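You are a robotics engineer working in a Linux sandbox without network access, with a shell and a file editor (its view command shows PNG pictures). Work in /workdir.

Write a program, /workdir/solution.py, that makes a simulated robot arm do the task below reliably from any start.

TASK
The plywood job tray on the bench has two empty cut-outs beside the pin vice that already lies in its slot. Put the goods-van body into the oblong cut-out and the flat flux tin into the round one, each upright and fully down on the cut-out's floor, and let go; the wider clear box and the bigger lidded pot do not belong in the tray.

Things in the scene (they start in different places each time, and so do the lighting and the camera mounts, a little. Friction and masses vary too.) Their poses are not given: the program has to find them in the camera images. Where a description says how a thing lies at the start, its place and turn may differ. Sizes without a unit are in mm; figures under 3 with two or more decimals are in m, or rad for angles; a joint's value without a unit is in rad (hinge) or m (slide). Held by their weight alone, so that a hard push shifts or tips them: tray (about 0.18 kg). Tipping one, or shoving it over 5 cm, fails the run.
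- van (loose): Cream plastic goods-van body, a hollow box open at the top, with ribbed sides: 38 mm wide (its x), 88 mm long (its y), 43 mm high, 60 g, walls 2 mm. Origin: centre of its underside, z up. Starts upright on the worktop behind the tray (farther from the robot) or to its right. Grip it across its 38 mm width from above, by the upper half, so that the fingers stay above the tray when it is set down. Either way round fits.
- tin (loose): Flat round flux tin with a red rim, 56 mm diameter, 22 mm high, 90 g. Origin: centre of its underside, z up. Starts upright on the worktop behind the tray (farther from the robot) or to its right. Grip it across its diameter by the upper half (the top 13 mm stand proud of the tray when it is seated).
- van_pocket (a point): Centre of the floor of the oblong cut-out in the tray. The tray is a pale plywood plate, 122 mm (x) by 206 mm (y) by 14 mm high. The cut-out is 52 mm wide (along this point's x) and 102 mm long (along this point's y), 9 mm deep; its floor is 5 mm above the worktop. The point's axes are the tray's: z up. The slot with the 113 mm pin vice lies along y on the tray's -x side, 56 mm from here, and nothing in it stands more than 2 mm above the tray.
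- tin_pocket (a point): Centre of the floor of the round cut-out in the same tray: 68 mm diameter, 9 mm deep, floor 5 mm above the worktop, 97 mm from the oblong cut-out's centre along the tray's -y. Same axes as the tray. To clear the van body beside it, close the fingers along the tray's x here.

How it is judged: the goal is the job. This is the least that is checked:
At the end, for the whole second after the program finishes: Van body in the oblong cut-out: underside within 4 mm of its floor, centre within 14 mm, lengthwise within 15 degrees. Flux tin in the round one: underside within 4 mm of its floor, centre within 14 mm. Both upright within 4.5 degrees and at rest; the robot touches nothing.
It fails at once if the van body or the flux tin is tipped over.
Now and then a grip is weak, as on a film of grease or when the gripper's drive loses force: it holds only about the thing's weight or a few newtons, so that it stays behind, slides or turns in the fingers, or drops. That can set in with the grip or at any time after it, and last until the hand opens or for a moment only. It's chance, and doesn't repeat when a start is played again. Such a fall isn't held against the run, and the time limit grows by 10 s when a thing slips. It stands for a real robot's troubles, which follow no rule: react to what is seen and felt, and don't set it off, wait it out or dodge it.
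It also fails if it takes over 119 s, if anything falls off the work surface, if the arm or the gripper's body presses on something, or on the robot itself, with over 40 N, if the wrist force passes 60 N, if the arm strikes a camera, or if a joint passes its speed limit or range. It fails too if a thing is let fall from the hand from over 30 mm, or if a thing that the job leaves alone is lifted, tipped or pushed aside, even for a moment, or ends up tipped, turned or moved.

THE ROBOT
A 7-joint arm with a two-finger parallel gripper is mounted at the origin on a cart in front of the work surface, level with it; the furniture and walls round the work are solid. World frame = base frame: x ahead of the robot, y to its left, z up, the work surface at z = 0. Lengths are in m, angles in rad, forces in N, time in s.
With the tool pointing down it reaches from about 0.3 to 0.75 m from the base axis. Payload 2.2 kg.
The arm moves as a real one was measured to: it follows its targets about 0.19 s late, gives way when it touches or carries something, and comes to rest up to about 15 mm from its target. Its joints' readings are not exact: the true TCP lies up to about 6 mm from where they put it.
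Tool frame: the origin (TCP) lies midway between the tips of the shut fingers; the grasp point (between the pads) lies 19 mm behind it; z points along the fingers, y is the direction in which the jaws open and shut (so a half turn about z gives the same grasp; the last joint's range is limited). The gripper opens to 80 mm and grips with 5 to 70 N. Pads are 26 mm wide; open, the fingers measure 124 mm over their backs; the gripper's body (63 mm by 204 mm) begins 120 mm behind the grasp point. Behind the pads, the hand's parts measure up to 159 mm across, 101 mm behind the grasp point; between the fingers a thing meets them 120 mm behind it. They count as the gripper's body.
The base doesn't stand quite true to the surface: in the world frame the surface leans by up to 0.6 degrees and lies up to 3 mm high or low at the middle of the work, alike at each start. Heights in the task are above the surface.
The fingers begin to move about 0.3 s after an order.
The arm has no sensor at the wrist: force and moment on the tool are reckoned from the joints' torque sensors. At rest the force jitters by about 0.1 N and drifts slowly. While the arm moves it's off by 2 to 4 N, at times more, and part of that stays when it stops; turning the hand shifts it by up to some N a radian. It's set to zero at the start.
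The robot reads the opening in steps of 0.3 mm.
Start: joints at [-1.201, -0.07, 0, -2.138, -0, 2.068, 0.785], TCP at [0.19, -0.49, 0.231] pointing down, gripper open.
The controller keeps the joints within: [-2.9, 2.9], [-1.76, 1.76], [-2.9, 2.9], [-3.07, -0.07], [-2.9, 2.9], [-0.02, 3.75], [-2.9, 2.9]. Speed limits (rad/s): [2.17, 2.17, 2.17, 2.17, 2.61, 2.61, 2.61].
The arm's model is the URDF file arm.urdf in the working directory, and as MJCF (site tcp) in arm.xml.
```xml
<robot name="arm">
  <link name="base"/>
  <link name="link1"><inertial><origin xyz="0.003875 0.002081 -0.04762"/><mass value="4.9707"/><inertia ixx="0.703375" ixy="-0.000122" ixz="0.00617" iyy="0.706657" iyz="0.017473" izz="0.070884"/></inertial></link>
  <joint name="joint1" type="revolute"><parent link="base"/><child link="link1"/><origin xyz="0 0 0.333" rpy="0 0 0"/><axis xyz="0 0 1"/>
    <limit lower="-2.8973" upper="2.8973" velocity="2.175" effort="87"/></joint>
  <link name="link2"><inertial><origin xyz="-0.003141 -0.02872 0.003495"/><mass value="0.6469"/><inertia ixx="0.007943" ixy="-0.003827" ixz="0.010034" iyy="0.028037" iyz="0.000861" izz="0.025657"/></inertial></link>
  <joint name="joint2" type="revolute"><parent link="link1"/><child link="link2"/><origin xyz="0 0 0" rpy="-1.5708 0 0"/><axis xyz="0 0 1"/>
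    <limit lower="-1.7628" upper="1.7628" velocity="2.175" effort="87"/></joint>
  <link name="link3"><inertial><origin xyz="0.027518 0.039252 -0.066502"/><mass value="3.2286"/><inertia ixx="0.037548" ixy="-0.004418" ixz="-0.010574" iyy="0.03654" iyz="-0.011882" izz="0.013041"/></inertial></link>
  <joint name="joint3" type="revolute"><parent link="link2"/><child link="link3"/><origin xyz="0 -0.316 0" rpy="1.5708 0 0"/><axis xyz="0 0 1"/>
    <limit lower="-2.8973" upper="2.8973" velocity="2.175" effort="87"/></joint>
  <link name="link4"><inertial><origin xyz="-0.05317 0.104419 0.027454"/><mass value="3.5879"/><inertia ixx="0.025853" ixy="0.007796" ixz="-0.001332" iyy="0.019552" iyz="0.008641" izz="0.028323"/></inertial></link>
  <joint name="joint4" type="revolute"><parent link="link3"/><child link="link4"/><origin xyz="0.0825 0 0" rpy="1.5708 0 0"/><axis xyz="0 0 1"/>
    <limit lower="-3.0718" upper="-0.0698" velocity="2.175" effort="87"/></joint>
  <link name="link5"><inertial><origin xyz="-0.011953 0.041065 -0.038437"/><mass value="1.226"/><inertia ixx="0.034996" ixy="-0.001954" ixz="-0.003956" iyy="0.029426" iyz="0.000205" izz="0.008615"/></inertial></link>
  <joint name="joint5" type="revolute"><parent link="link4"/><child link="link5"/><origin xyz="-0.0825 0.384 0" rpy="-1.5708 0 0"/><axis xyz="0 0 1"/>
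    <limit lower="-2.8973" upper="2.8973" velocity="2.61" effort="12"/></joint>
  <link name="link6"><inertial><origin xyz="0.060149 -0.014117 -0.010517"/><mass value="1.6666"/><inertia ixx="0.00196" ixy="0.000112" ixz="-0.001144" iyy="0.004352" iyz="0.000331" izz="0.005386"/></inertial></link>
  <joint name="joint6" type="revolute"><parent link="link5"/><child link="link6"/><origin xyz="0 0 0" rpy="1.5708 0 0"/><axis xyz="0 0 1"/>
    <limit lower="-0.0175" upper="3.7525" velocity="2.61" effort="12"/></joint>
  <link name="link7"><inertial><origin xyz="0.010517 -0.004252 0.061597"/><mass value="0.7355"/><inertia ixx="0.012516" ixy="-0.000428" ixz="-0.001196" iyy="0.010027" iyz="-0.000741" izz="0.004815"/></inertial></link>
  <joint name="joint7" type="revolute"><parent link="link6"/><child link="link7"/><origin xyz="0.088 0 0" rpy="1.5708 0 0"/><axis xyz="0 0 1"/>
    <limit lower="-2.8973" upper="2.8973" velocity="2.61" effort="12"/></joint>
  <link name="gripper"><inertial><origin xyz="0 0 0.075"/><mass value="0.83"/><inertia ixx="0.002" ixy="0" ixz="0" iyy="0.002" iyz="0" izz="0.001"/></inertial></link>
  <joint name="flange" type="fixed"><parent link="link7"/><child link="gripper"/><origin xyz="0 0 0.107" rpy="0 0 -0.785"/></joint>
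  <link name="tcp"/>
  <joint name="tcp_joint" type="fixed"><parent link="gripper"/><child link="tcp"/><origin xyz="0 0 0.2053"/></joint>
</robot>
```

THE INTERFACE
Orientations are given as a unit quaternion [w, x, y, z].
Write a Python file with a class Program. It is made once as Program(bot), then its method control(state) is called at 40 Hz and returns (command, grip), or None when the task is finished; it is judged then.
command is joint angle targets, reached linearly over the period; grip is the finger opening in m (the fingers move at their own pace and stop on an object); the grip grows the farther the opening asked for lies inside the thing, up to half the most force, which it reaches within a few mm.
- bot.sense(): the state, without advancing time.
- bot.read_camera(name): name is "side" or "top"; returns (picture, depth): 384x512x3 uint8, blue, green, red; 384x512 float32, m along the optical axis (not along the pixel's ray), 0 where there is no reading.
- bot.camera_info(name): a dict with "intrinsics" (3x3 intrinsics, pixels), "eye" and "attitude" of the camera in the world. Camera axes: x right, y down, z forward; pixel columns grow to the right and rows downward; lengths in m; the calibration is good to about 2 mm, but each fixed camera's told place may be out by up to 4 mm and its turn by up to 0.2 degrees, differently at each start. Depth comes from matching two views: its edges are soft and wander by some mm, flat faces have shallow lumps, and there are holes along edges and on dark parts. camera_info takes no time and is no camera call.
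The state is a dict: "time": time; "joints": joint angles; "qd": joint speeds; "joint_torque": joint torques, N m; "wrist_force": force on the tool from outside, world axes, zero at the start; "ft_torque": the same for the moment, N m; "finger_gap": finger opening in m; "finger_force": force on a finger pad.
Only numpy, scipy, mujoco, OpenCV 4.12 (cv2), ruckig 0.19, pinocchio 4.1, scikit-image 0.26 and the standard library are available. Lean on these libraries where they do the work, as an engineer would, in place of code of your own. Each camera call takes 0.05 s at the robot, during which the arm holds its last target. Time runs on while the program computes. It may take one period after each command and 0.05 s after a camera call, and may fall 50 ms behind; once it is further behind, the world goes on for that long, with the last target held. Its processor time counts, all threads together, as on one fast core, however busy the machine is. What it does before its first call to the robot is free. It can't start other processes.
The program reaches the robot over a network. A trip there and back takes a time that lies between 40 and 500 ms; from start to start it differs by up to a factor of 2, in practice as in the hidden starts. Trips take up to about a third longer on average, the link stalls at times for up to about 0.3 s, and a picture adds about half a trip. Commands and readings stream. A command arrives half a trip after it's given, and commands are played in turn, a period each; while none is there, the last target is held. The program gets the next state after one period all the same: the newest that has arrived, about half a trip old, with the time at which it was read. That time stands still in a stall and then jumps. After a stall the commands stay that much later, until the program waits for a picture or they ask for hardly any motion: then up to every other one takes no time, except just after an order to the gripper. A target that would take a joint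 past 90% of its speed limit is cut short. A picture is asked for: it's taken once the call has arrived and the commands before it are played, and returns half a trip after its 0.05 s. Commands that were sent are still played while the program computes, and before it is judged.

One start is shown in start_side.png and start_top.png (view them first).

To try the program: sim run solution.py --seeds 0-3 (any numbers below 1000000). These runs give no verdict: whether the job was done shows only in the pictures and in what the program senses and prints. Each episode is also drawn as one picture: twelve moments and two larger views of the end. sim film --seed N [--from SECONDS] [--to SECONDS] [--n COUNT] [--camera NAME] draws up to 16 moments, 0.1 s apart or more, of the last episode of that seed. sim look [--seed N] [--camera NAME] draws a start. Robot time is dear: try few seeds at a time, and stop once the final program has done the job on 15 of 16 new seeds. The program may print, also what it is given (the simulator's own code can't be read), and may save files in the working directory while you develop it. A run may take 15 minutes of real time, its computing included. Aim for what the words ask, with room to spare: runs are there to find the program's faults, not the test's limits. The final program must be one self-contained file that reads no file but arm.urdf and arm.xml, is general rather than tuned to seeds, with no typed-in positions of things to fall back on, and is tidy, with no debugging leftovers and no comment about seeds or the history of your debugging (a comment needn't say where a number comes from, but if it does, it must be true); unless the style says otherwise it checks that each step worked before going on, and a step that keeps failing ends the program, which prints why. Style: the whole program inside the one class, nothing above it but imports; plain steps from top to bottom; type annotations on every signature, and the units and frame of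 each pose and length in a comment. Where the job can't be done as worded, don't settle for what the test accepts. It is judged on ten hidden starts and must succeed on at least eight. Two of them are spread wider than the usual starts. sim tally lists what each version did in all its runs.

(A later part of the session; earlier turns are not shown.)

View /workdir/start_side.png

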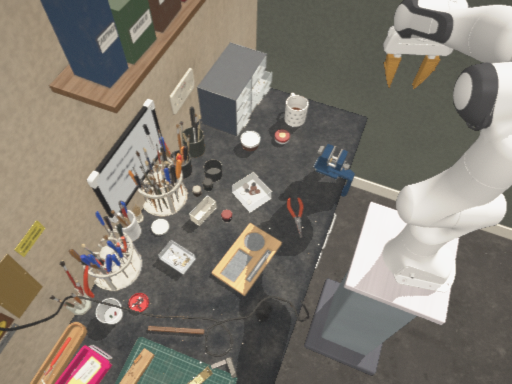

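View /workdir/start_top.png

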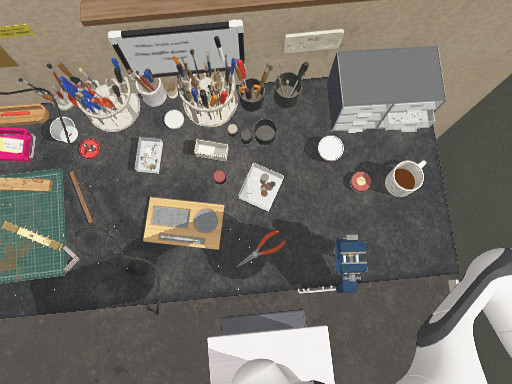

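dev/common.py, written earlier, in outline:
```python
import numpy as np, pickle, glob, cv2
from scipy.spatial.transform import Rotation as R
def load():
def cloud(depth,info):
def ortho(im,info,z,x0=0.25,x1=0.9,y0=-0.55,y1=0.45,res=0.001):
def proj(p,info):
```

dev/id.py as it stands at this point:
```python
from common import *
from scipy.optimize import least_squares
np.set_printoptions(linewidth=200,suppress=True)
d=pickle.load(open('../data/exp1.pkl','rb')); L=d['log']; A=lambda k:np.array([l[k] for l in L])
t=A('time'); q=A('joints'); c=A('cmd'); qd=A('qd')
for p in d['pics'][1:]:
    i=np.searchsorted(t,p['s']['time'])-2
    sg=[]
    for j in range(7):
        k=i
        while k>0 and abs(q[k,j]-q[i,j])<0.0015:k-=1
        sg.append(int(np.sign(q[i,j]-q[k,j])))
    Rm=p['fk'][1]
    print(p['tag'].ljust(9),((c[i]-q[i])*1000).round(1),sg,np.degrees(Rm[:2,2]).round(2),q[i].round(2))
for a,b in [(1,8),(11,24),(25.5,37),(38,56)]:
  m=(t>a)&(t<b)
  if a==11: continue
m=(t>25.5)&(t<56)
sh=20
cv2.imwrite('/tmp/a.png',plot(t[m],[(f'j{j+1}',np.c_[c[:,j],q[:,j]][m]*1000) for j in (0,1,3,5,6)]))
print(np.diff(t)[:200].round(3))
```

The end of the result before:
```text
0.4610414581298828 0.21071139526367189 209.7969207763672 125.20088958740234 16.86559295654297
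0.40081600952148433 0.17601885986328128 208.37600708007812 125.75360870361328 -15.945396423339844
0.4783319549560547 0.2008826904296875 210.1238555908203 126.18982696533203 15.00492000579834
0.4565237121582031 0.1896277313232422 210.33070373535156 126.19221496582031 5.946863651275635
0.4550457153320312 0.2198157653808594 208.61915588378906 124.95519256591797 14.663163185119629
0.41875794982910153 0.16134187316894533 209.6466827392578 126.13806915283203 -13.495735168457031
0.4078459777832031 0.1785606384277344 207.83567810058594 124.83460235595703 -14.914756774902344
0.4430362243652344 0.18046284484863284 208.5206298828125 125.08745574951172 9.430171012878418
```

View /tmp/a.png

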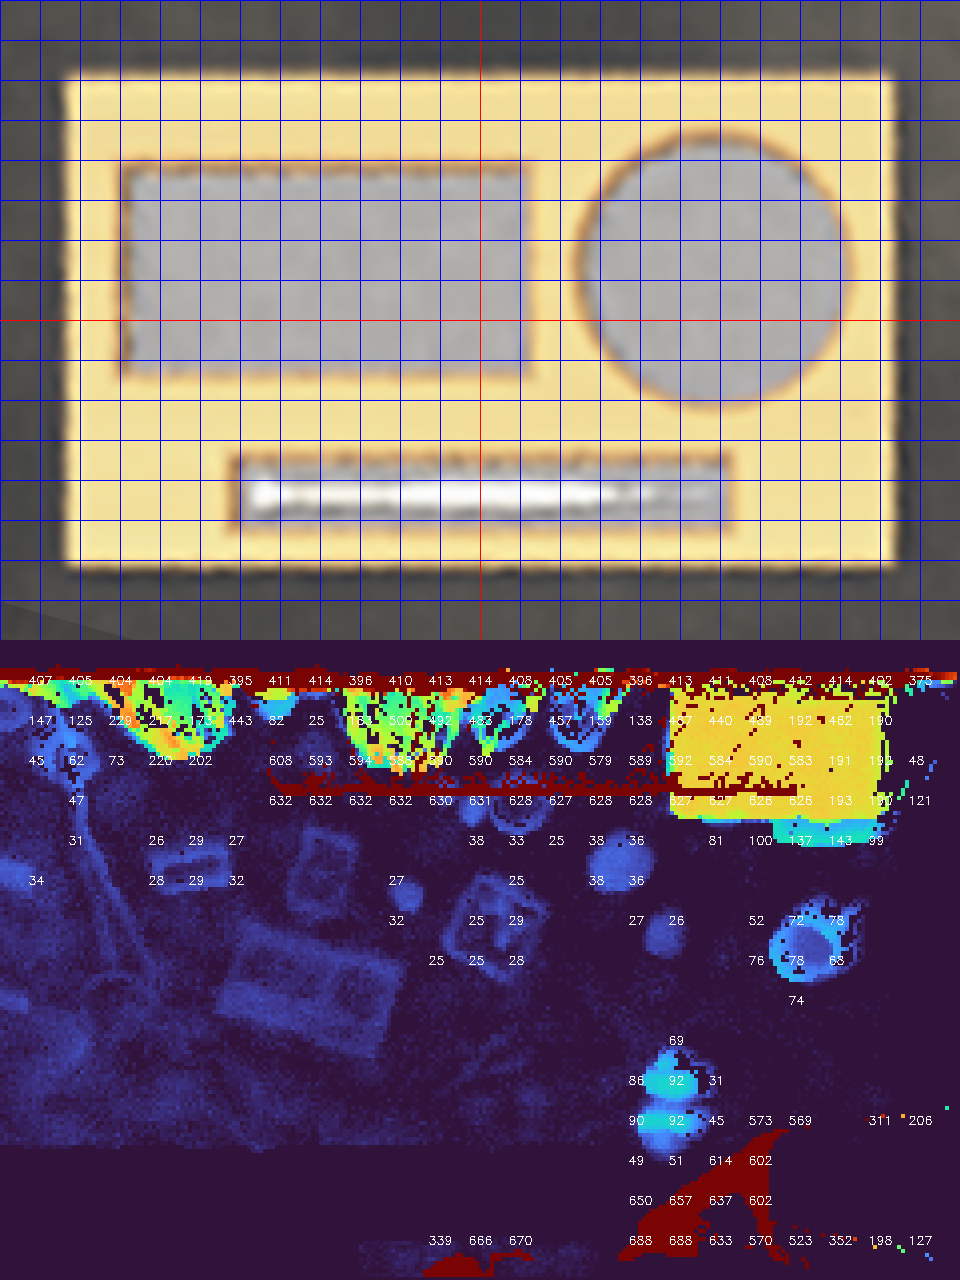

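```bash
cd /workdir; cat > solution.py <<'E'
from collections.abc import Callable, Generator
from types import SimpleNamespace
from typing import Any

import cv2
import mujoco
import numpy as np
from scipy.interpolate import BPoly
from scipy.optimize import differential_evolution, least_squares
from scipy.spatial.transform import Rotation


class Program:
    """Puts the flux tin and the van body into their cut-outs in the job tray.

    Lengths are in m, angles in rad, forces in N and times in s. Frames:
      world  the robot's base frame, as its joint readings give it;
      bench  x and y as the cameras see them, z the height above the worktop;
      own    a thing's frame: origin at the centre of its underside, z up;
      hand   origin at the TCP, x the way the jaws shut, z up.
    A thing's pose is [x, y, z, roll, pitch, yaw]. The hand always points down, so its
    pose is [x, y, z, yaw], yaw being the heading of the way the jaws shut.
    Each step is a generator that yields once per control period.
    """

    Step = Generator[None, None, Any]

    class StepFailed(Exception):
        """A step did not have the effect it should have had."""

    PERIOD = 0.025  # s
    TRIES = 4  # per thing

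    # Half sizes along x and y in m, in the thing's own frame.
    TRAY_HALF = np.array([0.061, 0.103])
    VAN_HALF = np.array([0.019, 0.044])
    OBLONG_HALF = np.array([0.026, 0.051])
    SLOT_HALF = np.array([0.0095, 0.0625])
    # Centres of the cut-outs in m, in the tray's own frame.
    OBLONG_CENTRE = np.array([0.013, 0.039])
    ROUND_CENTRE = np.array([0.013, -0.058])
    SLOT_CENTRE = np.array([-0.043, 0.0])
    # Radii, and heights above the underside, in m.
    ROUND_RADIUS, TIN_RADIUS, LABEL_RADIUS = 0.034, 0.028, 0.013
    TRAY_HEIGHT, FLOOR_HEIGHT, VAN_HEIGHT, TIN_HEIGHT = 0.014, 0.005, 0.043, 0.022

    # Weights on blue, green and red that bring out each material; ANY takes any change of colour.
    WOOD, RED, ORANGE, WHITE, ANY = (-1, 0.5, 0.5), (1, -2, 1), (-1.5, 1.5, 0), (1, 0, 0), (0, 0, 0)

    # The searched part of the worktop: x and y in m, bench frame.
    CELL = 0.004
    GRID = np.stack(np.meshgrid(np.arange(0.24, 0.80, CELL), np.arange(-0.56, 0.56, CELL), indexing="ij"), -1)

    # Boxes round the open hand, from the fingertips up to the wrist: half size along x,
    # half size along y and height of the underside, in m, hand frame.
    HAND_BOXES = np.array([[0.050, 0.013, 0.0], [0.056, 0.013, 0.02], [0.062, 0.013, 0.04],
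                           [0.071, 0.016, 0.06], [0.080, 0.02, 0.09], [0.102, 0.032, 0.139]])
    OPEN = 0.08  # m
    TRAVEL_HEIGHT = 0.14  # m, bench frame: above the bench's clutter, with the wrist below the shelf

    # A model of the arm's give that fits where it comes to rest: springs at the joints (N m/rad)
    # and at the flange (N/m, N m/rad), dry friction in the joints (N m), and a sag force (N).
    JOINT_STIFFNESS = np.diag([40.0, 30, 50, 25, 35, 25, 10])
    FLANGE_STIFFNESS = np.diag([400.0, 400, 400, 15, 15, 15])
    FRICTION = np.array([0.65, 0.8, 0.25, 0.65, 0.2, 0.72, 0.28])
    SAG = 2.0

    def __init__(self, bot: Any) -> None:
        self.model = mujoco.MjModel.from_xml_path("arm.xml")
        self.data = mujoco.MjData(self.model)
        # width: across the grip; grip_height: of the fingertips above the underside; all in m, own frame.
        self.things = [
            SimpleNamespace(name="flux tin", width=2 * self.TIN_RADIUS, height=self.TIN_HEIGHT, grip_height=0.012,
                            half=np.full(2, self.TIN_RADIUS), is_round=True, pocket=self.ROUND_CENTRE,
                            edges=self.tin_edges, find=self.tin_candidates, tries=0),
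            SimpleNamespace(name="van body", width=2 * self.VAN_HALF[0], height=self.VAN_HEIGHT, grip_height=0.025,
                            half=self.VAN_HALF, is_round=False, pocket=self.OBLONG_CENTRE,
                            edges=self.van_edges, find=self.van_candidates, tries=0)]
        self.bot = bot
        self.state = bot.sense()
        self.joints = self.state["joints"].copy()  # where the joints should be
        self.hand = self.measured_hand()  # where the hand should be, world frame
        self.park = self.hand[:3].copy()  # m, world frame: the start, out of both cameras' way
        self.grip = self.OPEN
        self.heading = np.zeros(7)  # which way each joint last moved, -1 to 1
        self.trim = np.zeros(7)  # N m, what the model of the arm misses
        self.miss = np.zeros(7)  # rad, the resting error that the next move takes out
        self.picture_times: list[float] = []  # s, how long the camera calls took
        self.to_bench: dict[str, np.ndarray] = {}  # per camera, 4x4 from its told world frame to the bench frame
        self.slope = np.zeros(2)  # the worktop's rise along x and y, world frame
        self.offset = np.zeros(3)  # m, world minus bench coordinates, apart from the slope
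        self.height_known = False
        self.steps = self.job()

    def control(self, state: dict[str, Any]) -> tuple[np.ndarray, float] | None:
        self.state = state
        try:
            next(self.steps)
        except StopIteration:
            return None
        except self.StepFailed as failure:
            print(f"Stopped: {failure}.")
            return None
        return self.command(), self.grip

    # ---------------------------------------------------------------- the job

    def job(self) -> Step:
        """Look, put the next thing in its place, and look again until both are seen seated."""
        yield
        while True:
            scene = self.survey()
            waiting = [thing for thing in self.things if not self.is_seated(thing, scene)]
            if not waiting:
                print("Done: the van body and the flux tin are seated in the tray.")
                return
            thing = waiting[0]
            if thing.tries == self.TRIES:
                raise self.StepFailed(f"the {thing.name} is not seated after {self.TRIES} tries")
            thing.tries += 1
            grasp = self.choose_grasp(thing, scene)
            try:
                yield from self.reach(thing, grasp)
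                yield from self.grasp(thing, scene)
                yield from self.carry(thing, scene)
                yield from self.set_down(thing, scene)
            except self.StepFailed as failure:
                print(f"{self.state['time']:.1f} s: {failure}; looking again.")
            yield from self.withdraw(thing)

    def survey(self) -> SimpleNamespace:
        """Find the tray, both things and everything that stands on the bench (bench frame)."""
        shots = {name: self.take_picture(name) for name in ("top", "side")}
        if not self.to_bench:
            self.align_cameras(shots)
        views = [self.view(name, shot) for name, shot in shots.items()]
        scene = SimpleNamespace(tray=self.find_tray(views), poses={})
        for thing in self.things:
            scene.poses[thing.name] = self.find_thing(thing, views, scene.tray)
        points = views[0].points.reshape(-1, 3)
        scene.obstacles = points[(points[:, 2] > 0.008) & (points[:, 2] < 0.3)
                                 & (points[:, 0] > 0.24) & (np.abs(points[:, 1]) < 0.6)]
        return scene

    def is_seated(self, thing: SimpleNamespace, scene: SimpleNamespace) -> bool:
        """Whether the thing is seen upright with its whole underside inside its cut-out."""
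        pose, pocket = scene.poses[thing.name], self.pocket_pose(thing, scene)
        if thing.is_round:
            overhang = np.linalg.norm(pose[:2] - pocket[:2]) + self.TIN_RADIUS - self.ROUND_RADIUS
        else:
            corners = pose[:2] + self.turn(thing.half * [[1, 1], [1, -1], [-1, 1], [-1, -1]], pose[5])
            overhang = self.box_distance(self.turn(corners - pocket[:2], -pocket[5]), self.OBLONG_HALF).max()
        return bool(overhang < 0.001 and pose[2] - pocket[2] < 0.004 and np.hypot(*pose[3:5]) < 0.1)

    def choose_grasp(self, thing: SimpleNamespace, scene: SimpleNamespace) -> np.ndarray:
        """The hand pose (bench frame) that grips the thing with room round the hand and little turning."""
        pose = scene.poses[thing.name]
        centre = pose[:3] + Rotation.from_euler("xyz", pose[3:]).apply([0, 0, thing.grip_height])
        others = self.obstacles_near(thing, scene, centre[:2], 0.16)
        yaws = scene.tray[5] + np.radians(np.arange(-180, 180, 10)) if thing.is_round else pose[5] + np.array([0, np.pi])
        shifts = [0.0] if thing.is_round else [0.0, -0.01, 0.01, -0.02, 0.02]  # m along the van
        options = []
        for yaw in self.wrap(yaws):
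            if abs(self.wrist_angle(centre[:2], yaw)) > 2.6:
                continue
            for shift in shifts:
                grasp = np.r_[centre[:2] + self.turn(np.array([0, shift]), yaw), centre[2], yaw]
                beside = others[:, 2, None] + 0.012 > grasp[2] + self.HAND_BOXES[:, 2]
                room = self.box_gaps(others, grasp, self.HAND_BOXES)[beside].min(initial=0.025)
                options.append((room - 0.003 * abs(yaw) - 0.4 * abs(shift), room, grasp))
        _, room, grasp = max(options, key=lambda option: option[0])
        if room < -0.004:
            raise self.StepFailed(f"there is no room for the hand round the {thing.name}")
        return grasp

    def reach(self, thing: SimpleNamespace, grasp: np.ndarray) -> Step:
        """Bring the open fingers to the grasp (bench frame), correcting the arm by sight and touch."""
        self.grip = self.OPEN
        above = grasp + [0, 0, thing.height - thing.grip_height + 0.02, 0]
        yield from self.move([self.to_world(self.at_height(grasp, self.TRAVEL_HEIGHT))], speed=0.6)
        yield from self.move([self.to_world(above)], speed=0.2)
        yield from self.rest()
        sight_line = self.sight_fingers()
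        yield from self.arrive(self.to_world(above), tolerance=0.003)
        if not self.height_known:
            yield from self.move([self.to_world(self.at_height(grasp, 0.012))], speed=0.08)
            felt = yield from self.press_down(self.to_world(self.at_height(grasp, -0.014))[2])
            error = self.to_bench_frame(self.measured_hand())[2]
            if not felt or abs(error) > 0.011:
                raise self.StepFailed(f"the fingers did not find the worktop beside the {thing.name}")
            self.offset += sight_line * error / sight_line[2]
            self.height_known = True
        yield from self.arrive(self.to_world(grasp), tolerance=0.002, speed=0.06)

    def grasp(self, thing: SimpleNamespace, scene: SimpleNamespace) -> Step:
        """Shut the fingers on the thing and note where it sits in them."""
        yield from self.set_fingers(thing.width - 0.012)
        if abs(self.state["finger_gap"] - thing.width) > 0.005:
            raise self.StepFailed(f"the fingers did not shut on the {thing.name}")
        pose, hand = scene.poses[thing.name], self.to_bench_frame(self.measured_hand())
        along = self.turn(pose[:2] - hand[:2], -hand[3])[1]
        thing.in_hand = np.array([0, along, pose[2] - hand[2]])  # m, the thing's origin in the hand frame

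    def carry(self, thing: SimpleNamespace, scene: SimpleNamespace) -> Step:
        """Lift the thing and take it to above its cut-out, low and over clear ground."""
        start = self.to_bench_frame(self.hand)
        end = self.hand_over(thing, self.pocket_pose(thing, scene))
        via = self.choose_route(thing, scene, start, end)
        yield from self.move([self.to_world(self.at_height(start, via[2]))], speed=0.1, held=thing)
        yield from self.move([self.to_world(via), self.to_world(self.at_height(end, via[2]))], speed=0.25, held=thing)

    def set_down(self, thing: SimpleNamespace, scene: SimpleNamespace) -> Step:
        """Centre the thing over its cut-out by sight and lower it until it bears on the floor."""
        pocket = self.pocket_pose(thing, scene)
        for _ in range(2):
            above = self.hand_over(thing, pocket) + [0, 0, 0.02, 0]
            yield from self.move([self.to_world(above)], speed=0.1, held=thing)
            yield from self.rest()
            self.check_held(thing)
            self.sight_held(thing)
            seat = self.to_world(self.hand_over(thing, pocket))
            yield from self.arrive(seat + [0, 0, 0.015, 0], tolerance=0.0015, held=thing)
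            yield from self.press_down(seat[2] - 0.008)
            early = self.measured_hand()[2] - seat[2]
            if early < 0.004:
                break
            # It has met the tray's top, or it hangs lower in the fingers than it did.
            print(f"{self.state['time']:.1f} s: the {thing.name} touched down {early * 1000:.0f} mm early.")
            thing.in_hand[2] -= early
        yield from self.move([self.at_height(self.hand, self.measured_hand()[2] - 0.002)], speed=0.05)
        yield from self.rest(learn=False)

    def withdraw(self, thing: SimpleNamespace) -> Step:
        """Let go, rise and clear the cameras' view."""
        yield from self.set_fingers(max(thing.width + 0.016, min(self.state["finger_gap"], self.OPEN)))
        raised = self.at_height(self.hand, self.TRAVEL_HEIGHT)
        yield from self.move([raised], speed=0.2)
        self.grip = self.OPEN
        yield from self.move([np.r_[self.park, np.clip(raised[3], -0.5, 0.5)]], speed=0.7)
        yield from self.wait(0.2)

    # ---------------------------------------------------------------- planning

    def pocket_pose(self, thing: SimpleNamespace, scene: SimpleNamespace) -> np.ndarray:
        """The pose (bench frame) of the floor of the thing's cut-out."""
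        return np.r_[scene.tray[:2] + self.turn(thing.pocket, scene.tray[5]), self.FLOOR_HEIGHT, 0, 0, scene.tray[5]]

    def hand_over(self, thing: SimpleNamespace, pocket: np.ndarray) -> np.ndarray:
        """The hand pose that seats the held thing in the pocket (both bench frame)."""
        yaws = self.wrap(pocket[5] + np.array([0, np.pi]))
        yaw = yaws[np.argmin(np.abs(self.wrist_angle(pocket[:2], yaws)))]
        return np.r_[pocket[:2] - self.turn(thing.in_hand[:2], yaw), pocket[2] - thing.in_hand[2], yaw]

    def choose_route(self, thing: SimpleNamespace, scene: SimpleNamespace,
                     start: np.ndarray, end: np.ndarray) -> np.ndarray:
        """The control pose of a level, low curve between two hand poses (all bench frame)."""
        boxes = np.vstack([self.HAND_BOXES, np.r_[thing.half + [0, abs(thing.in_hand[1])], thing.in_hand[2]]])
        across = self.turn(end[:2] - start[:2], np.pi / 2)
        routes = []
        for bend in (0, -0.25, 0.25, -0.5, 0.5):
            via = (start + end) / 2 + np.r_[bend * across, 0, 0]
            path = BPoly(np.array([start, via, end])[:, None], [0, 1])(np.linspace(0, 1, 16))
            heights = []
            for hand in path:
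                others = self.obstacles_near(thing, scene, hand[:2], 0.13)
                below = self.box_gaps(others, hand, boxes) < 0.008
                heights.append((others[:, 2, None] - boxes[:, 2])[below].max(initial=start[2]))
            height = max(*heights, self.TRAY_HEIGHT - thing.in_hand[2]) + 0.02
            cramped = np.linalg.norm(path[:, :2], axis=1).min() < 0.33
            routes.append((height + np.mean(heights) + 0.01 * abs(bend) + cramped, self.at_height(via, height)))
        return min(routes, key=lambda route: route[0])[1]

    def obstacles_near(self, thing: SimpleNamespace, scene: SimpleNamespace,
                       centre: np.ndarray, radius: float) -> np.ndarray:
        """The points within a radius of centre that are not the thing's own (m, bench frame)."""
        pose = scene.poses[thing.name]
        points = scene.obstacles[np.linalg.norm(scene.obstacles[:, :2] - centre, axis=1) < radius]
        local = self.turn(points[:, :2] - pose[:2], -pose[5])
        gap = np.linalg.norm(local, axis=1) - self.TIN_RADIUS if thing.is_round else self.box_distance(local, thing.half)
        return points[(gap > 0.012) | (points[:, 2] > pose[2] + thing.height + 0.01)]

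    def box_gaps(self, points: np.ndarray, hand: np.ndarray, boxes: np.ndarray) -> np.ndarray:
        """Level distance (m) from each point to each box of a hand at this pose (both bench frame)."""
        return self.box_distance(self.turn(points[:, :2] - hand[:2], -hand[3])[:, None], boxes[:, :2])

    # ---------------------------------------------------------------- seeing

    def take_picture(self, name: str) -> SimpleNamespace:
        """A picture with its 3x4 projection, and the eye and each pixel's point (m) in the told world frame."""
        asked = self.bot.sense()["time"]
        picture, depth = self.bot.read_camera(name)
        self.state = self.bot.sense()
        self.picture_times.append(self.state["time"] - asked)
        info = self.bot.camera_info(name)
        lens = info["intrinsics"] @ Rotation.from_quat(info["attitude"], scalar_first=True).as_matrix().T
        rows, columns = np.indices(depth.shape)
        rays = np.dstack([columns, rows, np.ones_like(rows)]) @ np.linalg.inv(lens).T
        depth = cv2.medianBlur(depth, 3)
        points = info["eye"] + rays * np.where(depth > 0, depth, np.nan)[..., None]
        return SimpleNamespace(colour=cv2.GaussianBlur(picture.astype(np.float32), (0, 0), 0.6), points=points,
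                               eye=info["eye"], projection=lens @ np.c_[np.eye(3), -info["eye"]])

    def view(self, name: str, shot: SimpleNamespace) -> SimpleNamespace:
        """The same picture, with its geometry in the bench frame."""
        linear, shift = self.to_bench[name][:3, :3], self.to_bench[name][:3, 3]
        return SimpleNamespace(colour=shot.colour, points=shot.points @ linear.T + shift, eye=linear @ shot.eye + shift,
                               projection=shot.projection @ np.linalg.inv(self.to_bench[name]))

    def align_cameras(self, shots: dict[str, SimpleNamespace]) -> None:
        """Set up the bench frame: level each camera on the worktop, then make both agree on the tray."""
        planes = []
        for name, shot in shots.items():
            points = shot.points[::3, ::3].reshape(-1, 3)
            points = points[(np.abs(points - [0.5, 0, 0]) < [0.22, 0.42, 0.018]).all(axis=1)]
            terms = np.c_[points[:, :2], np.ones(len(points))]
            plane = least_squares(lambda p: terms @ p - points[:, 2], np.zeros(3), loss="cauchy", f_scale=0.002).x
            self.to_bench[name] = np.eye(4)
            self.to_bench[name][2, [0, 1, 3]] = -plane
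            planes.append(plane)
        self.slope, self.offset[2] = np.mean(planes, axis=0)[:2], np.mean(planes, axis=0)[2]
        trays = {name: self.find_tray([self.view(name, shot)]) for name, shot in shots.items()}
        for name, tray in trays.items():
            self.to_bench[name][:2, 3] = np.mean(list(trays.values()), axis=0)[:2] - tray[:2]

    def find_tray(self, views: list[SimpleNamespace]) -> np.ndarray:
        """The tray's pose, bench frame."""
        def pattern(xy: np.ndarray) -> np.ndarray:
            """1 on the wood, -1 in the cut-outs and just outside; xy in m, own frame."""
            outside = self.box_distance(xy, self.TRAY_HALF)
            wood = ((outside < 0) & (self.box_distance(xy - self.OBLONG_CENTRE, self.OBLONG_HALF) > 0)
                    & (self.box_distance(xy - self.SLOT_CENTRE, self.SLOT_HALF) > 0)
                    & (np.linalg.norm(xy - self.ROUND_CENTRE, axis=-1) > self.ROUND_RADIUS))
            return np.where(wood, 1.0, -1.0) * (outside < 0.012)

        colour = self.plan_view(views[0], views[0].colour, self.TRAY_HEIGHT)
        wood = (colour @ self.WOOD > 0.07 * colour.sum(axis=-1) + 4) & (colour @ self.RED < 40)
        guess = self.search(wood, pattern, 0.135, np.radians(np.arange(-180, 180, 10)), 1)[0]
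        pose, score = self.fit(self.tray_edges, views, guess, [0.01, 0.01, 0, 0, 0, 0.15])
        if score < 0.3:
            raise self.StepFailed("the tray is not to be seen")
        return pose

    def find_thing(self, thing: SimpleNamespace, views: list[SimpleNamespace], tray: np.ndarray) -> np.ndarray:
        """The thing's pose, given the tray's (both bench frame)."""
        turn = 0 if thing.is_round else 0.25
        fits = [self.fit(thing.edges, views, guess + [0, 0, 0.008, 0, 0, 0], [0.012, 0.012, 0.012, 0, 0, turn])
                for guess in thing.find(views[0])]
        pose, score = max(fits, key=lambda fit: fit[1], default=(None, 0))
        if score > 0:
            pose, score = self.fit(thing.edges, views, pose, [0.012, 0.012, 0.008, 0.3, 0.3, turn / 3])
        if score < 0.25:
            raise self.StepFailed(f"the {thing.name} is not to be seen upright on the bench")
        off_tray = self.box_distance(self.turn(pose[:2] - tray[:2], -tray[5]), self.TRAY_HALF) > thing.half.min()
        if off_tray and pose[2] < 0.007 and np.hypot(*pose[3:5]) < 0.15:
            pose, _ = self.fit(thing.edges, views, pose * [1, 1, 0, 0, 0, 1], [0.006, 0.006, 0, 0, 0, turn / 3])
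        return pose

    def tin_candidates(self, view: SimpleNamespace) -> list[np.ndarray]:
        """Rough poses (bench frame) of raised red rings of the tin's size."""
        def pattern(xy: np.ndarray) -> np.ndarray:
            """1 on the red rim, -1 on the label and just outside; xy in m, own frame."""
            radius = np.linalg.norm(xy, axis=-1)
            return np.select([radius < self.LABEL_RADIUS, radius < self.TIN_RADIUS, radius < 0.038], [-1.0, 1.0, -1.0])

        red = np.clip(self.plan_view(view, view.colour, self.TIN_HEIGHT) @ self.RED, -40, 60)
        heights = cv2.blur(self.plan_view(view, np.nan_to_num(view.points[..., 2]), self.TIN_HEIGHT), (7, 7))
        return self.search(red * (heights > 0.012), pattern, 0.04, np.zeros(1), 2)

    def van_candidates(self, view: SimpleNamespace) -> list[np.ndarray]:
        """Rough poses (bench frame) of walls standing in an oblong of the van's size."""
        def pattern(xy: np.ndarray) -> np.ndarray:
            """1 on the walls, -0.8 inside and just outside; xy in m, own frame."""
            outside = self.box_distance(xy, self.VAN_HALF)
            return np.where(np.abs(outside + 0.001) < 0.007, 1.0, -0.8) * (outside < 0.018)

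        heights = np.clip(self.plan_view(view, np.nan_to_num(view.points[..., 2]), 0.025), 0, 0.04)
        return self.search(heights, pattern, 0.068, np.radians(np.arange(-90, 90, 10)), 3)

    def sight_fingers(self) -> np.ndarray:
        """Correct the offset by where the fingers are seen; returns the line of sight (m, bench frame)."""
        view = self.view("side", self.take_picture("side"))
        hand = self.to_bench_frame(self.measured_hand())
        guess = np.r_[hand[:3], 0, 0, hand[3]]
        pose, score = self.fit(self.finger_edges, [view], guess, [0.018, 0.018, 0, 0, 0, 0])
        if score < 0.45:
            return np.array([0.0, 0.0, 1.0])
        self.offset += guess[:3] - pose[:3]
        return view.eye - pose[:3]

    def sight_held(self, thing: SimpleNamespace) -> None:
        """Correct the thing's place in the hand by where it is seen."""
        view = self.view("side", self.take_picture("side"))
        hand = self.to_bench_frame(self.measured_hand())
        guess = np.r_[hand[:2] + self.turn(thing.in_hand[:2], hand[3]), hand[2] + thing.in_hand[2], 0, 0, hand[3]]
        hidden = view.points[..., 2] > guess[2] + thing.height + 0.02
        view.colour[hidden] = np.nan
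        pose, score = self.fit(thing.edges, [view], guess, [0.01, 0.014, 0, 0, 0, 0])
        if score > 0.15:
            thing.in_hand[:2] = self.turn(pose[:2] - hand[:2], -hand[3])

    def plan_view(self, view: SimpleNamespace, image: np.ndarray, height: float) -> np.ndarray:
        """An image resampled on the grid at this height (m, bench frame)."""
        return self.sample(view, image, np.dstack([self.GRID, np.full(self.GRID.shape[:2], height)]))

    @staticmethod
    def sample(view: SimpleNamespace, image: np.ndarray, points: np.ndarray) -> np.ndarray:
        """An image's values at a 2-d array of points (m, bench frame)."""
        pixels = cv2.perspectiveTransform(points.astype(np.float32), view.projection)
        return cv2.remap(image.astype(np.float32, copy=False), pixels, None, cv2.INTER_LINEAR)

    def search(self, plan: np.ndarray, pattern: Callable[[np.ndarray], np.ndarray], radius: float,
               yaws: np.ndarray, count: int) -> list[np.ndarray]:
        """The poses (bench frame) at which a pattern of this radius (m) best matches a plan view."""
        steps = np.arange(-round(radius / self.CELL), round(radius / self.CELL) + 1) * self.CELL
        xy = np.stack(np.meshgrid(steps, steps, indexing="ij"), -1)
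        matches = np.array([cv2.filter2D(plan.astype(np.float32), -1, pattern(self.turn(xy, -yaw))) for yaw in yaws])
        poses = []
        for _ in range(count):
            turn, row, column = np.unravel_index(matches.argmax(), matches.shape)
            poses.append(np.r_[self.GRID[row, column], 0, 0, 0, yaws[turn]])
            matches[:, np.linalg.norm(self.GRID - poses[-1][:2], axis=-1) < 0.03] = -np.inf
        return poses

    def fit(self, edges: Callable[[np.ndarray], np.ndarray], views: list[SimpleNamespace],
            guess: np.ndarray, span: list[float]) -> tuple[np.ndarray, float]:
        """The pose within guess +- span (bench frame) at which the edges show best, and how well, up to 1."""
        free = np.flatnonzero(span)
        attitude = Rotation.from_euler("xyz", guess[3:])
        models = [edges(attitude.inv().apply(view.eye - guess[:3])) for view in views]

        def cost(changes: np.ndarray) -> np.ndarray:
            """Minus the mean contrast across the edges, for each column of changes to the guess."""
            poses = np.tile(guess, (changes.shape[1], 1))
            poses[:, free] += changes.T
            turns = Rotation.from_euler("xyz", poses[:, 3:]).as_matrix().transpose(0, 2, 1)
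            total = np.zeros(len(poses))
            for view, model in zip(views, models):
                inner, outer = (self.sample(view, view.colour, model[:, end] @ turns + poses[:, None, :3]) for end in (0, 1))
                step, weights = inner - outer, model[:, 2]
                contrast = np.where(weights.any(axis=1), np.einsum("pnc,nc->pn", step, weights),
                                    0.5 * np.linalg.norm(step, axis=-1))
                total += np.nan_to_num(np.tanh(contrast / 50)).mean(axis=1)
            return -total / len(views)

        best = differential_evolution(cost, [(-span[i], span[i]) for i in free], popsize=14, maxiter=10 * len(free),
                                      tol=1e-3, seed=0, polish=False, vectorized=True, updating="deferred")
        pose = guess.copy()
        pose[free] += best.x
        return pose, -best.fun

    # An edge model has a row per pair of points that straddle an edge: the point on the brighter
    # side, the point on the other (m, own frame) and the colour weights. eye is in m, own frame.

    def tray_edges(self, eye: np.ndarray) -> np.ndarray:
        """The plate's outline and the rims of both cut-outs, in the own frame."""
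        points, normals = self.oblong(self.TRAY_HALF, 0.008)
        edges = [self.straddle(points, normals, self.TRAY_HEIGHT, self.WOOD)]
        for centre, (points, normals) in ((self.OBLONG_CENTRE, self.oblong(self.OBLONG_HALF, 0.008)),
                                          (self.ROUND_CENTRE, self.circle(self.ROUND_RADIUS, 28))):
            edges += [self.straddle(centre + points, -normals, self.TRAY_HEIGHT, colour) for colour in (self.WOOD,)]
        return np.vstack(edges)

    def tin_edges(self, eye: np.ndarray) -> np.ndarray:
        """The outline of the red lid, whose side shows towards the eye, and of its label, in the own frame."""
        points, normals = self.circle(self.TIN_RADIUS, 48)
        heights = self.TIN_HEIGHT - 0.004 * (normals @ eye[:2] > 0)
        label, outward = self.circle(self.LABEL_RADIUS, 24)
        return np.vstack([self.straddle(points, normals, heights, np.multiply(self.RED, 0.6)),
                          self.straddle(label, -outward, self.TIN_HEIGHT, np.multiply(self.RED, 0.4))])

    def van_edges(self, eye: np.ndarray) -> np.ndarray:
        """The lit rim, the visible edges of the lit floor and the foot of the near walls, in the own frame."""
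        wall = 0.002  # m
        points, normals = self.oblong(self.VAN_HALF, 0.004)
        near = normals @ eye[:2] > 0
        far_rim, floor = (points - normals * wall / 2)[~near], points - normals * wall
        at_rim = floor + eye[:2] / eye[2] * (self.VAN_HEIGHT - wall)
        visible = ~near & (self.box_distance(at_rim, self.VAN_HALF - wall) < -0.001)
        edges = [self.straddle(points[near], normals[near], self.VAN_HEIGHT, self.WHITE),
                 self.straddle(floor[visible], normals[visible], wall, self.WHITE),
                 self.straddle(points[near], normals[near], 0.0, self.ANY)]
        for outward in (normals[~near], -normals[~near]):
            edges.append(self.straddle(far_rim + 0.002 * outward, outward, self.VAN_HEIGHT, self.WHITE))
        return np.vstack(edges)

    def finger_edges(self, eye: np.ndarray) -> np.ndarray:
        """The outline of the lowest 60 mm of both wedge-shaped orange fingers, in the hand frame."""
        sight = eye / np.linalg.norm(eye)
        plane = np.linalg.svd(sight[None])[2][1:]  # two axes square to the line of sight
        edges = []
        for side in (-1, 1):
            corners = np.array([[side * (self.state["finger_gap"] / 2 + back), y, z]
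                                for z, thickness, half in ((0, 0.004, 0.008), (0.06, 0.022, 0.013))
                                for back in (0, thickness) for y in (-half, half)])
            hull = corners[cv2.convexHull((corners @ plane.T).astype(np.float32), returnPoints=False)[:, 0]]
            for first, second in zip(hull, np.roll(hull, -1, axis=0)):
                if min(first[2], second[2]) > 0:
                    continue
                normal = np.cross(second - first, sight)
                normal *= 0.002 * np.sign(normal @ (first - corners.mean(axis=0))) / np.linalg.norm(normal)
                count = int(np.linalg.norm(np.cross(second - first, sight)) / 0.002) + 1
                for share in (np.arange(count) + 0.5) / count:
                    point = first + share * (second - first)
                    edges.append([point - normal, point + normal, self.ORANGE])
        return np.array(edges)

    @staticmethod
    def straddle(points: np.ndarray, normals: np.ndarray, height: float | np.ndarray, colour: Any) -> np.ndarray:
        """Edge model rows 2 mm to either side of level points at this height (m, own frame)."""
        heights = np.broadcast_to(height, len(points))
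        return np.stack([np.c_[points - 0.002 * normals, heights], np.c_[points + 0.002 * normals, heights],
                         np.tile(colour, (len(points), 1))], axis=1)

    @staticmethod
    def oblong(half: np.ndarray, spacing: float) -> tuple[np.ndarray, np.ndarray]:
        """Points round an oblong centred on the origin (m), and their outward normals."""
        points, normals = [], []
        for normal in np.array([[1, 0], [-1, 0], [0, 1], [0, -1]]):
            along = np.abs(normal[::-1])
            reach = half @ along - spacing / 2
            for distance in np.linspace(-reach, reach, round(2 * reach / spacing) + 1):
                points.append(normal * half + distance * along)
                normals.append(normal)
        return np.array(points), np.array(normals)

    @staticmethod
    def circle(radius: float, count: int) -> tuple[np.ndarray, np.ndarray]:
        """Points round a circle centred on the origin (m), and their outward normals."""
        angles = np.arange(count) * 2 * np.pi / count
        normals = np.c_[np.cos(angles), np.sin(angles)]
        return radius * normals, normals

    # ---------------------------------------------------------------- moving

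    def move(self, poses: list[np.ndarray], speed: float, held: SimpleNamespace | None = None) -> Step:
        """Move the hand along the Bezier curve with these control poses (world frame); speed is the peak, m/s."""
        controls = np.array([self.hand, *poses])
        curve = BPoly(controls[:, None], [0, 1])
        length = np.linalg.norm(np.diff(controls[:, :3], axis=0), axis=1).sum()
        wrist = np.ptp(self.wrist_angle(controls[:, :2], controls[:, 3]))
        duration = max(1.875 * length / speed, 1.875 * wrist / (1.0 if held else 1.7), 0.4)
        count = int(duration / self.PERIOD)
        miss, self.miss = self.miss, np.zeros(7)
        for share in np.arange(1, count + 1) / count:
            fading = max(0.0, 1 - share * duration / 0.3)
            self.aim(curve(share ** 3 * (10 - 15 * share + 6 * share ** 2)), fading * miss)
            if held:
                self.check_held(held)
            yield

    def arrive(self, pose: np.ndarray, tolerance: float, speed: float = 0.05,
               held: SimpleNamespace | None = None) -> Step:
        """Move to a pose (world frame) and correct until the hand rests within the tolerance (m)."""
        for _ in range(3):
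            yield from self.move([pose], speed, held)
            yield from self.rest()
            error = np.linalg.norm(self.measured_hand()[:3] - pose[:3])
            if error < tolerance:
                return
        if error > 0.005:
            raise self.StepFailed(f"the hand stays {error * 1000:.0f} mm from its target")

    def press_down(self, lowest: float) -> Step:
        """Sink until something bears on the tool or the target is at lowest (m, world z); returns whether it bears."""
        yield from self.move([self.hand], speed=0.05)
        unloaded = force = self.state["wrist_force"][2]
        while self.hand[2] > lowest and force - unloaded < 5:
            self.aim(self.hand - [0, 0, 0.018 * self.PERIOD, 0], np.zeros(7))
            yield
            force += 0.3 * (self.state["wrist_force"][2] - force)
        yield from self.rest(learn=False)
        return self.measured_hand()[2] - self.hand[2] > 0.0025

    def rest(self, learn: bool = True) -> Step:
        """Wait until the arm has played its commands and is still; if it is free, learn from its error."""
        yield from self.wait(self.delay() + 0.2)
        deadline = self.state["time"] + 1.5
        while np.abs(self.state["qd"]).max() > 0.012 and self.state["time"] < deadline:
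            yield
        if learn:
            self.miss = self.state["joints"] - self.joints
            trim = self.trim - self.give(self.joints)[0] @ self.miss
            self.trim = np.clip(trim, -2.5 * self.FRICTION, 2.5 * self.FRICTION)
            self.joints = self.state["joints"].copy()

    def set_fingers(self, opening: float) -> Step:
        """Order an opening (m) and wait until the fingers have stopped."""
        self.grip = opening
        yield from self.wait(self.delay() + 0.35)
        for _ in range(12):
            gap = self.state["finger_gap"]
            yield from self.wait(0.15)
            if abs(self.state["finger_gap"] - gap) < 0.0005:
                return

    def check_held(self, thing: SimpleNamespace) -> None:
        if self.state["finger_gap"] < thing.width - 0.008:
            raise self.StepFailed(f"the {thing.name} slipped out of the fingers")

    def wait(self, duration: float) -> Step:
        """Hold the target while the robot's clock advances by this much (s)."""
        for _ in range(round(duration / self.PERIOD)):
            yield
            
    def delay(self) -> float:
        """A safe figure (s) for the trip to the robot and back; a picture takes about a trip and a half."""
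        return 0.9 * float(np.median(self.picture_times))

    def aim(self, hand: np.ndarray, deviation: np.ndarray) -> None:
        """Set the joints' target to a hand pose (world frame) plus a deviation (rad)."""
        joints = self.solve_joints(hand) + deviation
        self.heading = np.clip(self.heading + np.clip((joints - self.joints) / 0.0004, -0.5, 0.5), -1, 1)
        self.hand, self.joints = hand, joints

    def command(self) -> np.ndarray:
        """The joints' target (rad), led by as much as friction and sag hold the arm back."""
        stiffness, jacobian = self.give(self.joints)
        torque = self.FRICTION * self.heading + self.SAG * jacobian[2] + self.trim
        return self.joints + np.linalg.solve(stiffness, torque)

    def give(self, joints: np.ndarray) -> tuple[np.ndarray, np.ndarray]:
        """The arm's stiffness matrix (N m/rad) and the flange's Jacobian (world frame)."""
        self.tool_pose(joints)
        jacobian = np.zeros((6, 7))
        mujoco.mj_jacBody(self.model, self.data, jacobian[:3], jacobian[3:], self.model.body("gripper").id)
        return self.JOINT_STIFFNESS + jacobian.T @ self.FLANGE_STIFFNESS @ jacobian, jacobian

    def solve_joints(self, hand: np.ndarray) -> np.ndarray:
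        """Joint angles (rad) near the present ones for a hand pose (world frame), with joint 3 at zero."""
        cos, sin = np.cos(hand[3]), np.sin(hand[3])
        wanted = np.array([[-sin, cos, 0], [cos, sin, 0], [0, 0, -1]])
        joints, used, jacobian = self.joints.copy(), [0, 1, 3, 4, 5, 6], np.zeros((6, 7))
        joints[2] = 0
        for _ in range(3):
            position, attitude = self.tool_pose(joints)
            error = np.r_[hand[:3] - position, cv2.Rodrigues(wanted @ attitude.T)[0].ravel()]
            mujoco.mj_jacSite(self.model, self.data, jacobian[:3], jacobian[3:], self.model.site("tcp").id)
            joints[used] += np.linalg.solve(jacobian[:, used], error)
        return joints

    def tool_pose(self, joints: np.ndarray) -> tuple[np.ndarray, np.ndarray]:
        """The TCP's position (m) and rotation matrix in the world frame."""
        self.data.qpos[:] = joints
        mujoco.mj_kinematics(self.model, self.data)
        mujoco.mj_comPos(self.model, self.data)
        site = self.data.site("tcp")
        return site.xpos.copy(), site.xmat.reshape(3, 3).copy()

    def measured_hand(self) -> np.ndarray:
        """The hand's pose by the joint readings, world frame."""
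        position, attitude = self.tool_pose(self.state["joints"])
        return np.r_[position, np.arctan2(attitude[1, 1], attitude[0, 1])]

    # ---------------------------------------------------------------- geometry

    def to_world(self, hand: np.ndarray) -> np.ndarray:
        """A hand pose, from the bench frame to the world frame."""
        return hand + np.r_[self.offset, 0] + [0, 0, self.slope @ hand[:2], 0]

    def to_bench_frame(self, hand: np.ndarray) -> np.ndarray:
        """A hand pose, from the world frame to the bench frame."""
        return hand - np.r_[self.offset, 0] - [0, 0, self.slope @ hand[:2], 0]

    @staticmethod
    def at_height(hand: np.ndarray, height: float) -> np.ndarray:
        """The same hand pose at another height (m, in the pose's frame)."""
        return np.r_[hand[:2], height, hand[3]]

    @staticmethod
    def wrist_angle(xy: np.ndarray, yaw: float | np.ndarray) -> np.ndarray:
        """The last joint's angle (rad) with the hand at xy (m) and yaw (rad), world frame."""
        return np.arctan2(xy[..., 1], xy[..., 0]) - yaw - np.pi / 4

    @staticmethod
    def wrap(angle: np.ndarray) -> np.ndarray:
        """Angles (rad) brought into -pi to pi."""
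        return (angle + np.pi) % (2 * np.pi) - np.pi

    @staticmethod
    def turn(xy: np.ndarray, angle: float) -> np.ndarray:
        """Level vectors turned about z by an angle (rad)."""
        return xy @ np.array([[np.cos(angle), np.sin(angle)], [-np.sin(angle), np.cos(angle)]])

    @staticmethod
    def box_distance(xy: np.ndarray, half: np.ndarray) -> np.ndarray:
        """Signed distance (m) from points to an oblong of these half sizes, in the oblong's frame."""
        beyond = np.abs(xy) - half
        return np.linalg.norm(np.maximum(beyond, 0), axis=-1) + np.minimum(beyond.max(axis=-1), 0)
E
cat > dev/off.py <<'E'
import sys,os,time; sys.path[:0]=['/workdir','/workdir/dev']; os.chdir('/workdir')
from common import *
from solution import Program
np.set_printoptions(linewidth=200,suppress=True,precision=1)
class Bot:
    def __init__(s,d,k=0): s.d=d; s.k=k
    def sense(s): return s.d['state']
    def read_camera(s,n): return s.d[n][s.k]
    def camera_info(s,n): return s.d[n+'_info']
def fmt(p): return np.r_[p[:3]*1000,np.degrees(p[3:])]
def overlay(P,view,edges,pose,half=30,z=6):
    Rm=R.from_euler('xyz',pose[3:]); m=edges(Rm.inv().apply(view.eye-pose[:3]))
    pts=Rm.apply(m[:,:2].mean(1))+pose[:3]; uv=np.c_[pts,np.ones(len(pts))]@view.projection.T; uv=uv[:,:2]/uv[:,2:]
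    c=uv.mean(0).round().astype(int)
    im=np.pad(np.nan_to_num(view.colour,nan=20),((60,60),(60,60),(0,0)))[c[1]+60-half:c[1]+60+half,c[0]+60-half:c[0]+60+half].astype('u1')
    im=cv2.resize(im,None,fx=z,fy=z,interpolation=cv2.INTER_CUBIC)
    for p in (uv-c+half+0.5)*z: cv2.circle(im,(int(p[0]),int(p[1])),1,(0,255,0),-1)
    return im
class Loud(Program):
    def fit(s,e,v,g,sp):
        t=time.process_time(); p,sc=super().fit(e,v,g,sp); print('   ',e.__name__,len(v),fmt(g),'->',fmt(p),round(sc,3),round(time.process_time()-t,2)); s.last=(e,v,p); return p,sc
if __name__=='__main__':
  rows=[]
  for i,d in enumerate(load()):
    P=Loud(Bot(d)); t=time.process_time(); print('seed',i); sc=P.survey(); print(time.process_time()-t,{n:m[:2,3]*1000 for n,m in P.to_bench.items()})
    vs=P.last[1]; rows.append(np.hstack([overlay(P,v,th.edges,sc.poses[th.name],24,5) for th in P.things for v in vs]+[overlay(P,v,P.tray_edges,sc.tray,40,3) for v in vs]))
    for th in P.things:
        t=time.process_time(); g=P.choose_grasp(th,sc); th.in_hand=np.array([0,0,-th.grip_height]); e=P.hand_over(th,P.pocket_pose(th,sc)); print(th.name,fmt(g),fmt(P.choose_route(th,sc,g,e)),fmt(e),time.process_time()-t)
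  cv2.imwrite('/tmp/a.png',np.vstack(rows[:6]))
E
python dev/off.py
```

```text
seed 0
    tray_edges 1 [460. 212.   0.   0.   0. -20.] -> [460.3 210.5   0.    0.    0.  -16.8] 0.734 0.02
    tray_edges 1 [452. 216.   0.   0.   0. -20.] -> [454.2 215.6   0.    0.    0.  -16.4] 0.527 0.02
    tray_edges 2 [456. 212.   0.   0.   0. -20.] -> [457.4 213.    0.    0.    0.  -16.6] 0.63 0.03
    tin_edges 2 [ 524. -232.    8.    0.    0.    0.] -> [ 525.2 -232.8   -0.4    0.     0.     0. ] 0.413 0.02
    tin_edges 2 [ 516. -416.    8.    0.    0.    0.] -> [ 514.5 -412.3    9.2    0.     0.     0. ] 0.057 0.02
    tin_edges 2 [ 525.2 -232.8   -0.4    0.     0.     0. ] -> [ 525.8 -234.    -0.6   -3.7   -1.9    0. ] 0.415 0.06
    tin_edges 2 [ 525.8 -234.    -0.    -0.    -0.     0. ] -> [ 525.  -232.5   -0.    -0.    -0.     0. ] 0.412 0.01
    van_edges 2 [796. 396.   8.   0.   0.   0.] -> [786.5 393.9  19.8   0.    0.    0.2] 0.12 0.06
    van_edges 2 [796. 132.   8.   0.   0. -90.] -> [805.4 126.3  19.9   0.    0.  -76.5] 0.158 0.06
    van_edges 2 [608. 360.   8.   0.   0.   0.] -> [605.  358.5   1.    0.    0.   10.5] 0.563 0.04
    van_edges 2 [605.  358.5   1.    0.    0.   10.5] -> [605.1 359.3   1.4   1.6  -0.8  11. ] 0.567 0.1
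    van_edges 2 [605.1 359.3   0.    0.   -0.   11. ] -> [605.3 358.5   0.    0.   -0.   10.5] 0.561 0.02
0.8821932800000001 {'top': array([-3. ,  2.5]), 'side': array([ 3. , -2.5])}
flux tin [ 525.  -232.5   12.    -6.6] [296.  -75.3  50.2 -11.6] [453.2 153.7  17.  -16.6] 0.15061830199999982
van body [601.7 378.1  25.   10.5] [541.3 312.4  59.1  -3.1] [481.  246.7  30.  -16.6] 0.1336049189999997
seed 1
    tray_edges 1 [400. 176.   0.   0.   0.  20.] -> [400.6 175.5   0.    0.    0.   16. ] 0.77 0.01
    tray_edges 1 [404. 172.   0.   0.   0.  20.] -> [403.3 172.7   0.    0.    0.   15.8] 0.501 0.02
    tray_edges 2 [400. 176.   0.   0.   0.  20.] -> [401.9 174.1   0.    0.    0.   15.9] 0.635 0.03
    tin_edges 2 [ 572. -312.    8.    0.    0.    0.] -> [ 572.2 -309.7    3.2    0.     0.     0. ] 0.437 0.02
    tin_edges 2 [792.  84.   8.   0.   0.   0.] -> [802.   78.6  20.    0.    0.    0. ] 0.074 0.02
    tin_edges 2 [ 572.2 -309.7    3.2    0.     0.     0. ] -> [ 572.3 -310.4    2.8   -2.1    0.3    0. ] 0.438 0.06
    tin_edges 2 [ 572.3 -310.4    0.    -0.     0.     0. ] -> [ 572.9 -310.7    0.    -0.     0.     0. ] 0.432 0.01
    van_edges 2 [792. 404.   8.   0.   0.   0.] -> [780.3 408.3  19.8   0.    0.    1.1] 0.122 0.06
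    van_edges 2 [ 796. -128.    8.    0.    0.    0.] -> [ 806.6 -138.2   -3.8    0.     0.   -14.3] 0.062 0.06
    van_edges 2 [592. 292.   8.   0.   0.   0.] -> [585.7 293.6   1.2   0.    0.    4.5] 0.532 0.04
    van_edges 2 [585.7 293.6   1.2   0.    0.    4.5] -> [585.4 295.3   0.6   3.    0.7   5.3] 0.537 0.1
    van_edges 2 [585.4 295.3   0.    0.    0.    5.3] -> [586.  293.7   0.    0.    0.    4.6] 0.531 0.02
0.8575945909999998 {'top': array([ 1.3, -1.4]), 'side': array([-1.3,  1.4])}
flux tin [ 572.9 -310.7   12.  -104.1] [ 393.4 -130.1   50.9  -44.1] [430.2 121.9  17.   15.9] 0.1896029170000002
van body [584.3 313.6  25.    4.6] [494.  264.4  63.2  10.3] [403.7 215.2  30.   15.9] 0.13154141000000008
seed 2
    tray_edges 1 [476. 200.   0.   0.   0. -10.] -> [477.7 200.9   0.    0.    0.  -14.8] 0.746 0.02
    tray_edges 1 [480. 208.   0.   0.   0. -10.] -> [479.2 206.4   0.    0.    0.  -14.8] 0.539 0.01
    tray_edges 2 [480. 204.   0.   0.   0. -10.] -> [478.5 203.7   0.    0.    0.  -14.8] 0.642 0.02
    tin_edges 2 [604. 192.   8.   0.   0.   0.] -> [601.9 193.9   0.4   0.    0.    0. ] 0.45 0.02
    tin_edges 2 [484. 204.   8.   0.   0.   0.] -> [494.1 212.8  -3.9   0.    0.    0. ] 0.103 0.02
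    tin_edges 2 [601.9 193.9   0.4   0.    0.    0. ] -> [602.2 192.6   0.5  -3.9  -1.2   0. ] 0.45 0.06
    tin_edges 2 [602.2 192.6   0.   -0.   -0.    0. ] -> [602. 194.   0.  -0.  -0.   0.] 0.45 0.01
    van_edges 2 [ 248. -560.    8.    0.    0.    0.] -> [ 247.2 -564.9    1.8    0.     0.   -11.6] 0.037 0.06
    van_edges 2 [620. 356.   8.   0.   0.   0.] -> [618.9 355.9  -0.5   0.    0.   -0.1] 0.494 0.05
    van_edges 2 [ 508. -412.    8.    0.    0.    0.] -> [ 500.4 -413.     3.3    0.     0.     5.3] 0.172 0.06
    van_edges 2 [618.9 355.9  -0.5   0.    0.   -0.1] -> [619.7 356.9  -1.3   2.3  -0.9   0.4] 0.504 0.1
    van_edges 2 [619.7 356.9  -0.    0.   -0.    0.4] -> [618.8 355.8  -0.    0.   -0.   -0.1] 0.494 0.02
0.8233816529999998 {'top': array([0.8, 2.8]), 'side': array([-0.8, -2.8])}
flux tin [602.  194.   12.   45.2] [539.1 169.1  48.2  15.2] [476.2 144.3  17.  -14.8] 0.16632118600000023
van body [618.8 375.8  25.   -0.1] [559.9 307.   60.1  -7.5] [501.  238.1  30.  -14.8] 0.13407328899999982
seed 3
    tray_edges 1 [456. 188.   0.   0.   0. -10.] -> [455.9 189.3   0.    0.    0.   -5.9] 0.676 0.02
    tray_edges 1 [456. 192.   0.   0.   0. -10.] -> [455.3 192.    0.    0.    0.   -5.9] 0.448 0.02
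    tray_edges 2 [456. 192.   0.   0.   0. -10.] -> [455.7 190.6   0.    0.    0.   -5.9] 0.562 0.03
    tin_edges 2 [ 556. -172.    8.    0.    0.    0.] -> [ 555.4 -171.2   -3.2    0.     0.     0. ] 0.437 0.01
    tin_edges 2 [464. 188.   8.   0.   0.   0.] -> [469.6 200.   -3.8   0.    0.    0. ] 0.074 0.02
    tin_edges 2 [ 555.4 -171.2   -3.2    0.     0.     0. ] -> [ 555.1 -172.2   -3.5   -2.7    1.4    0. ] 0.438 0.05
    tin_edges 2 [ 555.1 -172.2   -0.    -0.     0.     0. ] -> [ 554.8 -170.4   -0.    -0.     0.     0. ] 0.43 0.01
    van_edges 2 [796. 396.   8.   0.   0.   0.] -> [787.1 388.7  16.5   0.    0.   -3.2] 0.125 0.06
    van_edges 2 [796. 108.   8.   0.   0.   0.] -> [808.   96.3  11.2   0.    0.    5.4] 0.17 0.06
    van_edges 2 [ 520. -420.    8.    0.    0.  -90.] -> [ 516.8 -420.7    7.8    0.     0.   -85.2] 0.157 0.06
    van_edges 2 [808.   96.3  11.2   0.    0.    5.4] -> [806.   92.3  18.2  -4.7  -1.8   4.4] 0.177 0.13
Traceback (most recent call last):
  File "/workdir/dev/off.py", line 25, in <module>
    P=Loud(Bot(d)); t=time.process_time(); print('seed',i); sc=P.survey(); print(time.process_time()-t,{n:m[:2,3]*1000 for n,m in P.to_bench.items()})
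                                                               ~~~~~~~~^^
  File "/workdir/solution.py", line 139, in survey
    scene.poses[thing.name] = self.find_thing(thing, views, scene.tray)
                              ~~~~~~~~~~~~~~~^^^^^^^^^^^^^^^^^^^^^^^^^^
  File "/workdir/solution.py", line 352, in find_thing
    raise self.StepFailed(f"the {thing.name} is not to be seen upright on the bench")
solution.Program.StepFailed: the van body is not to be seen upright on the bench
```

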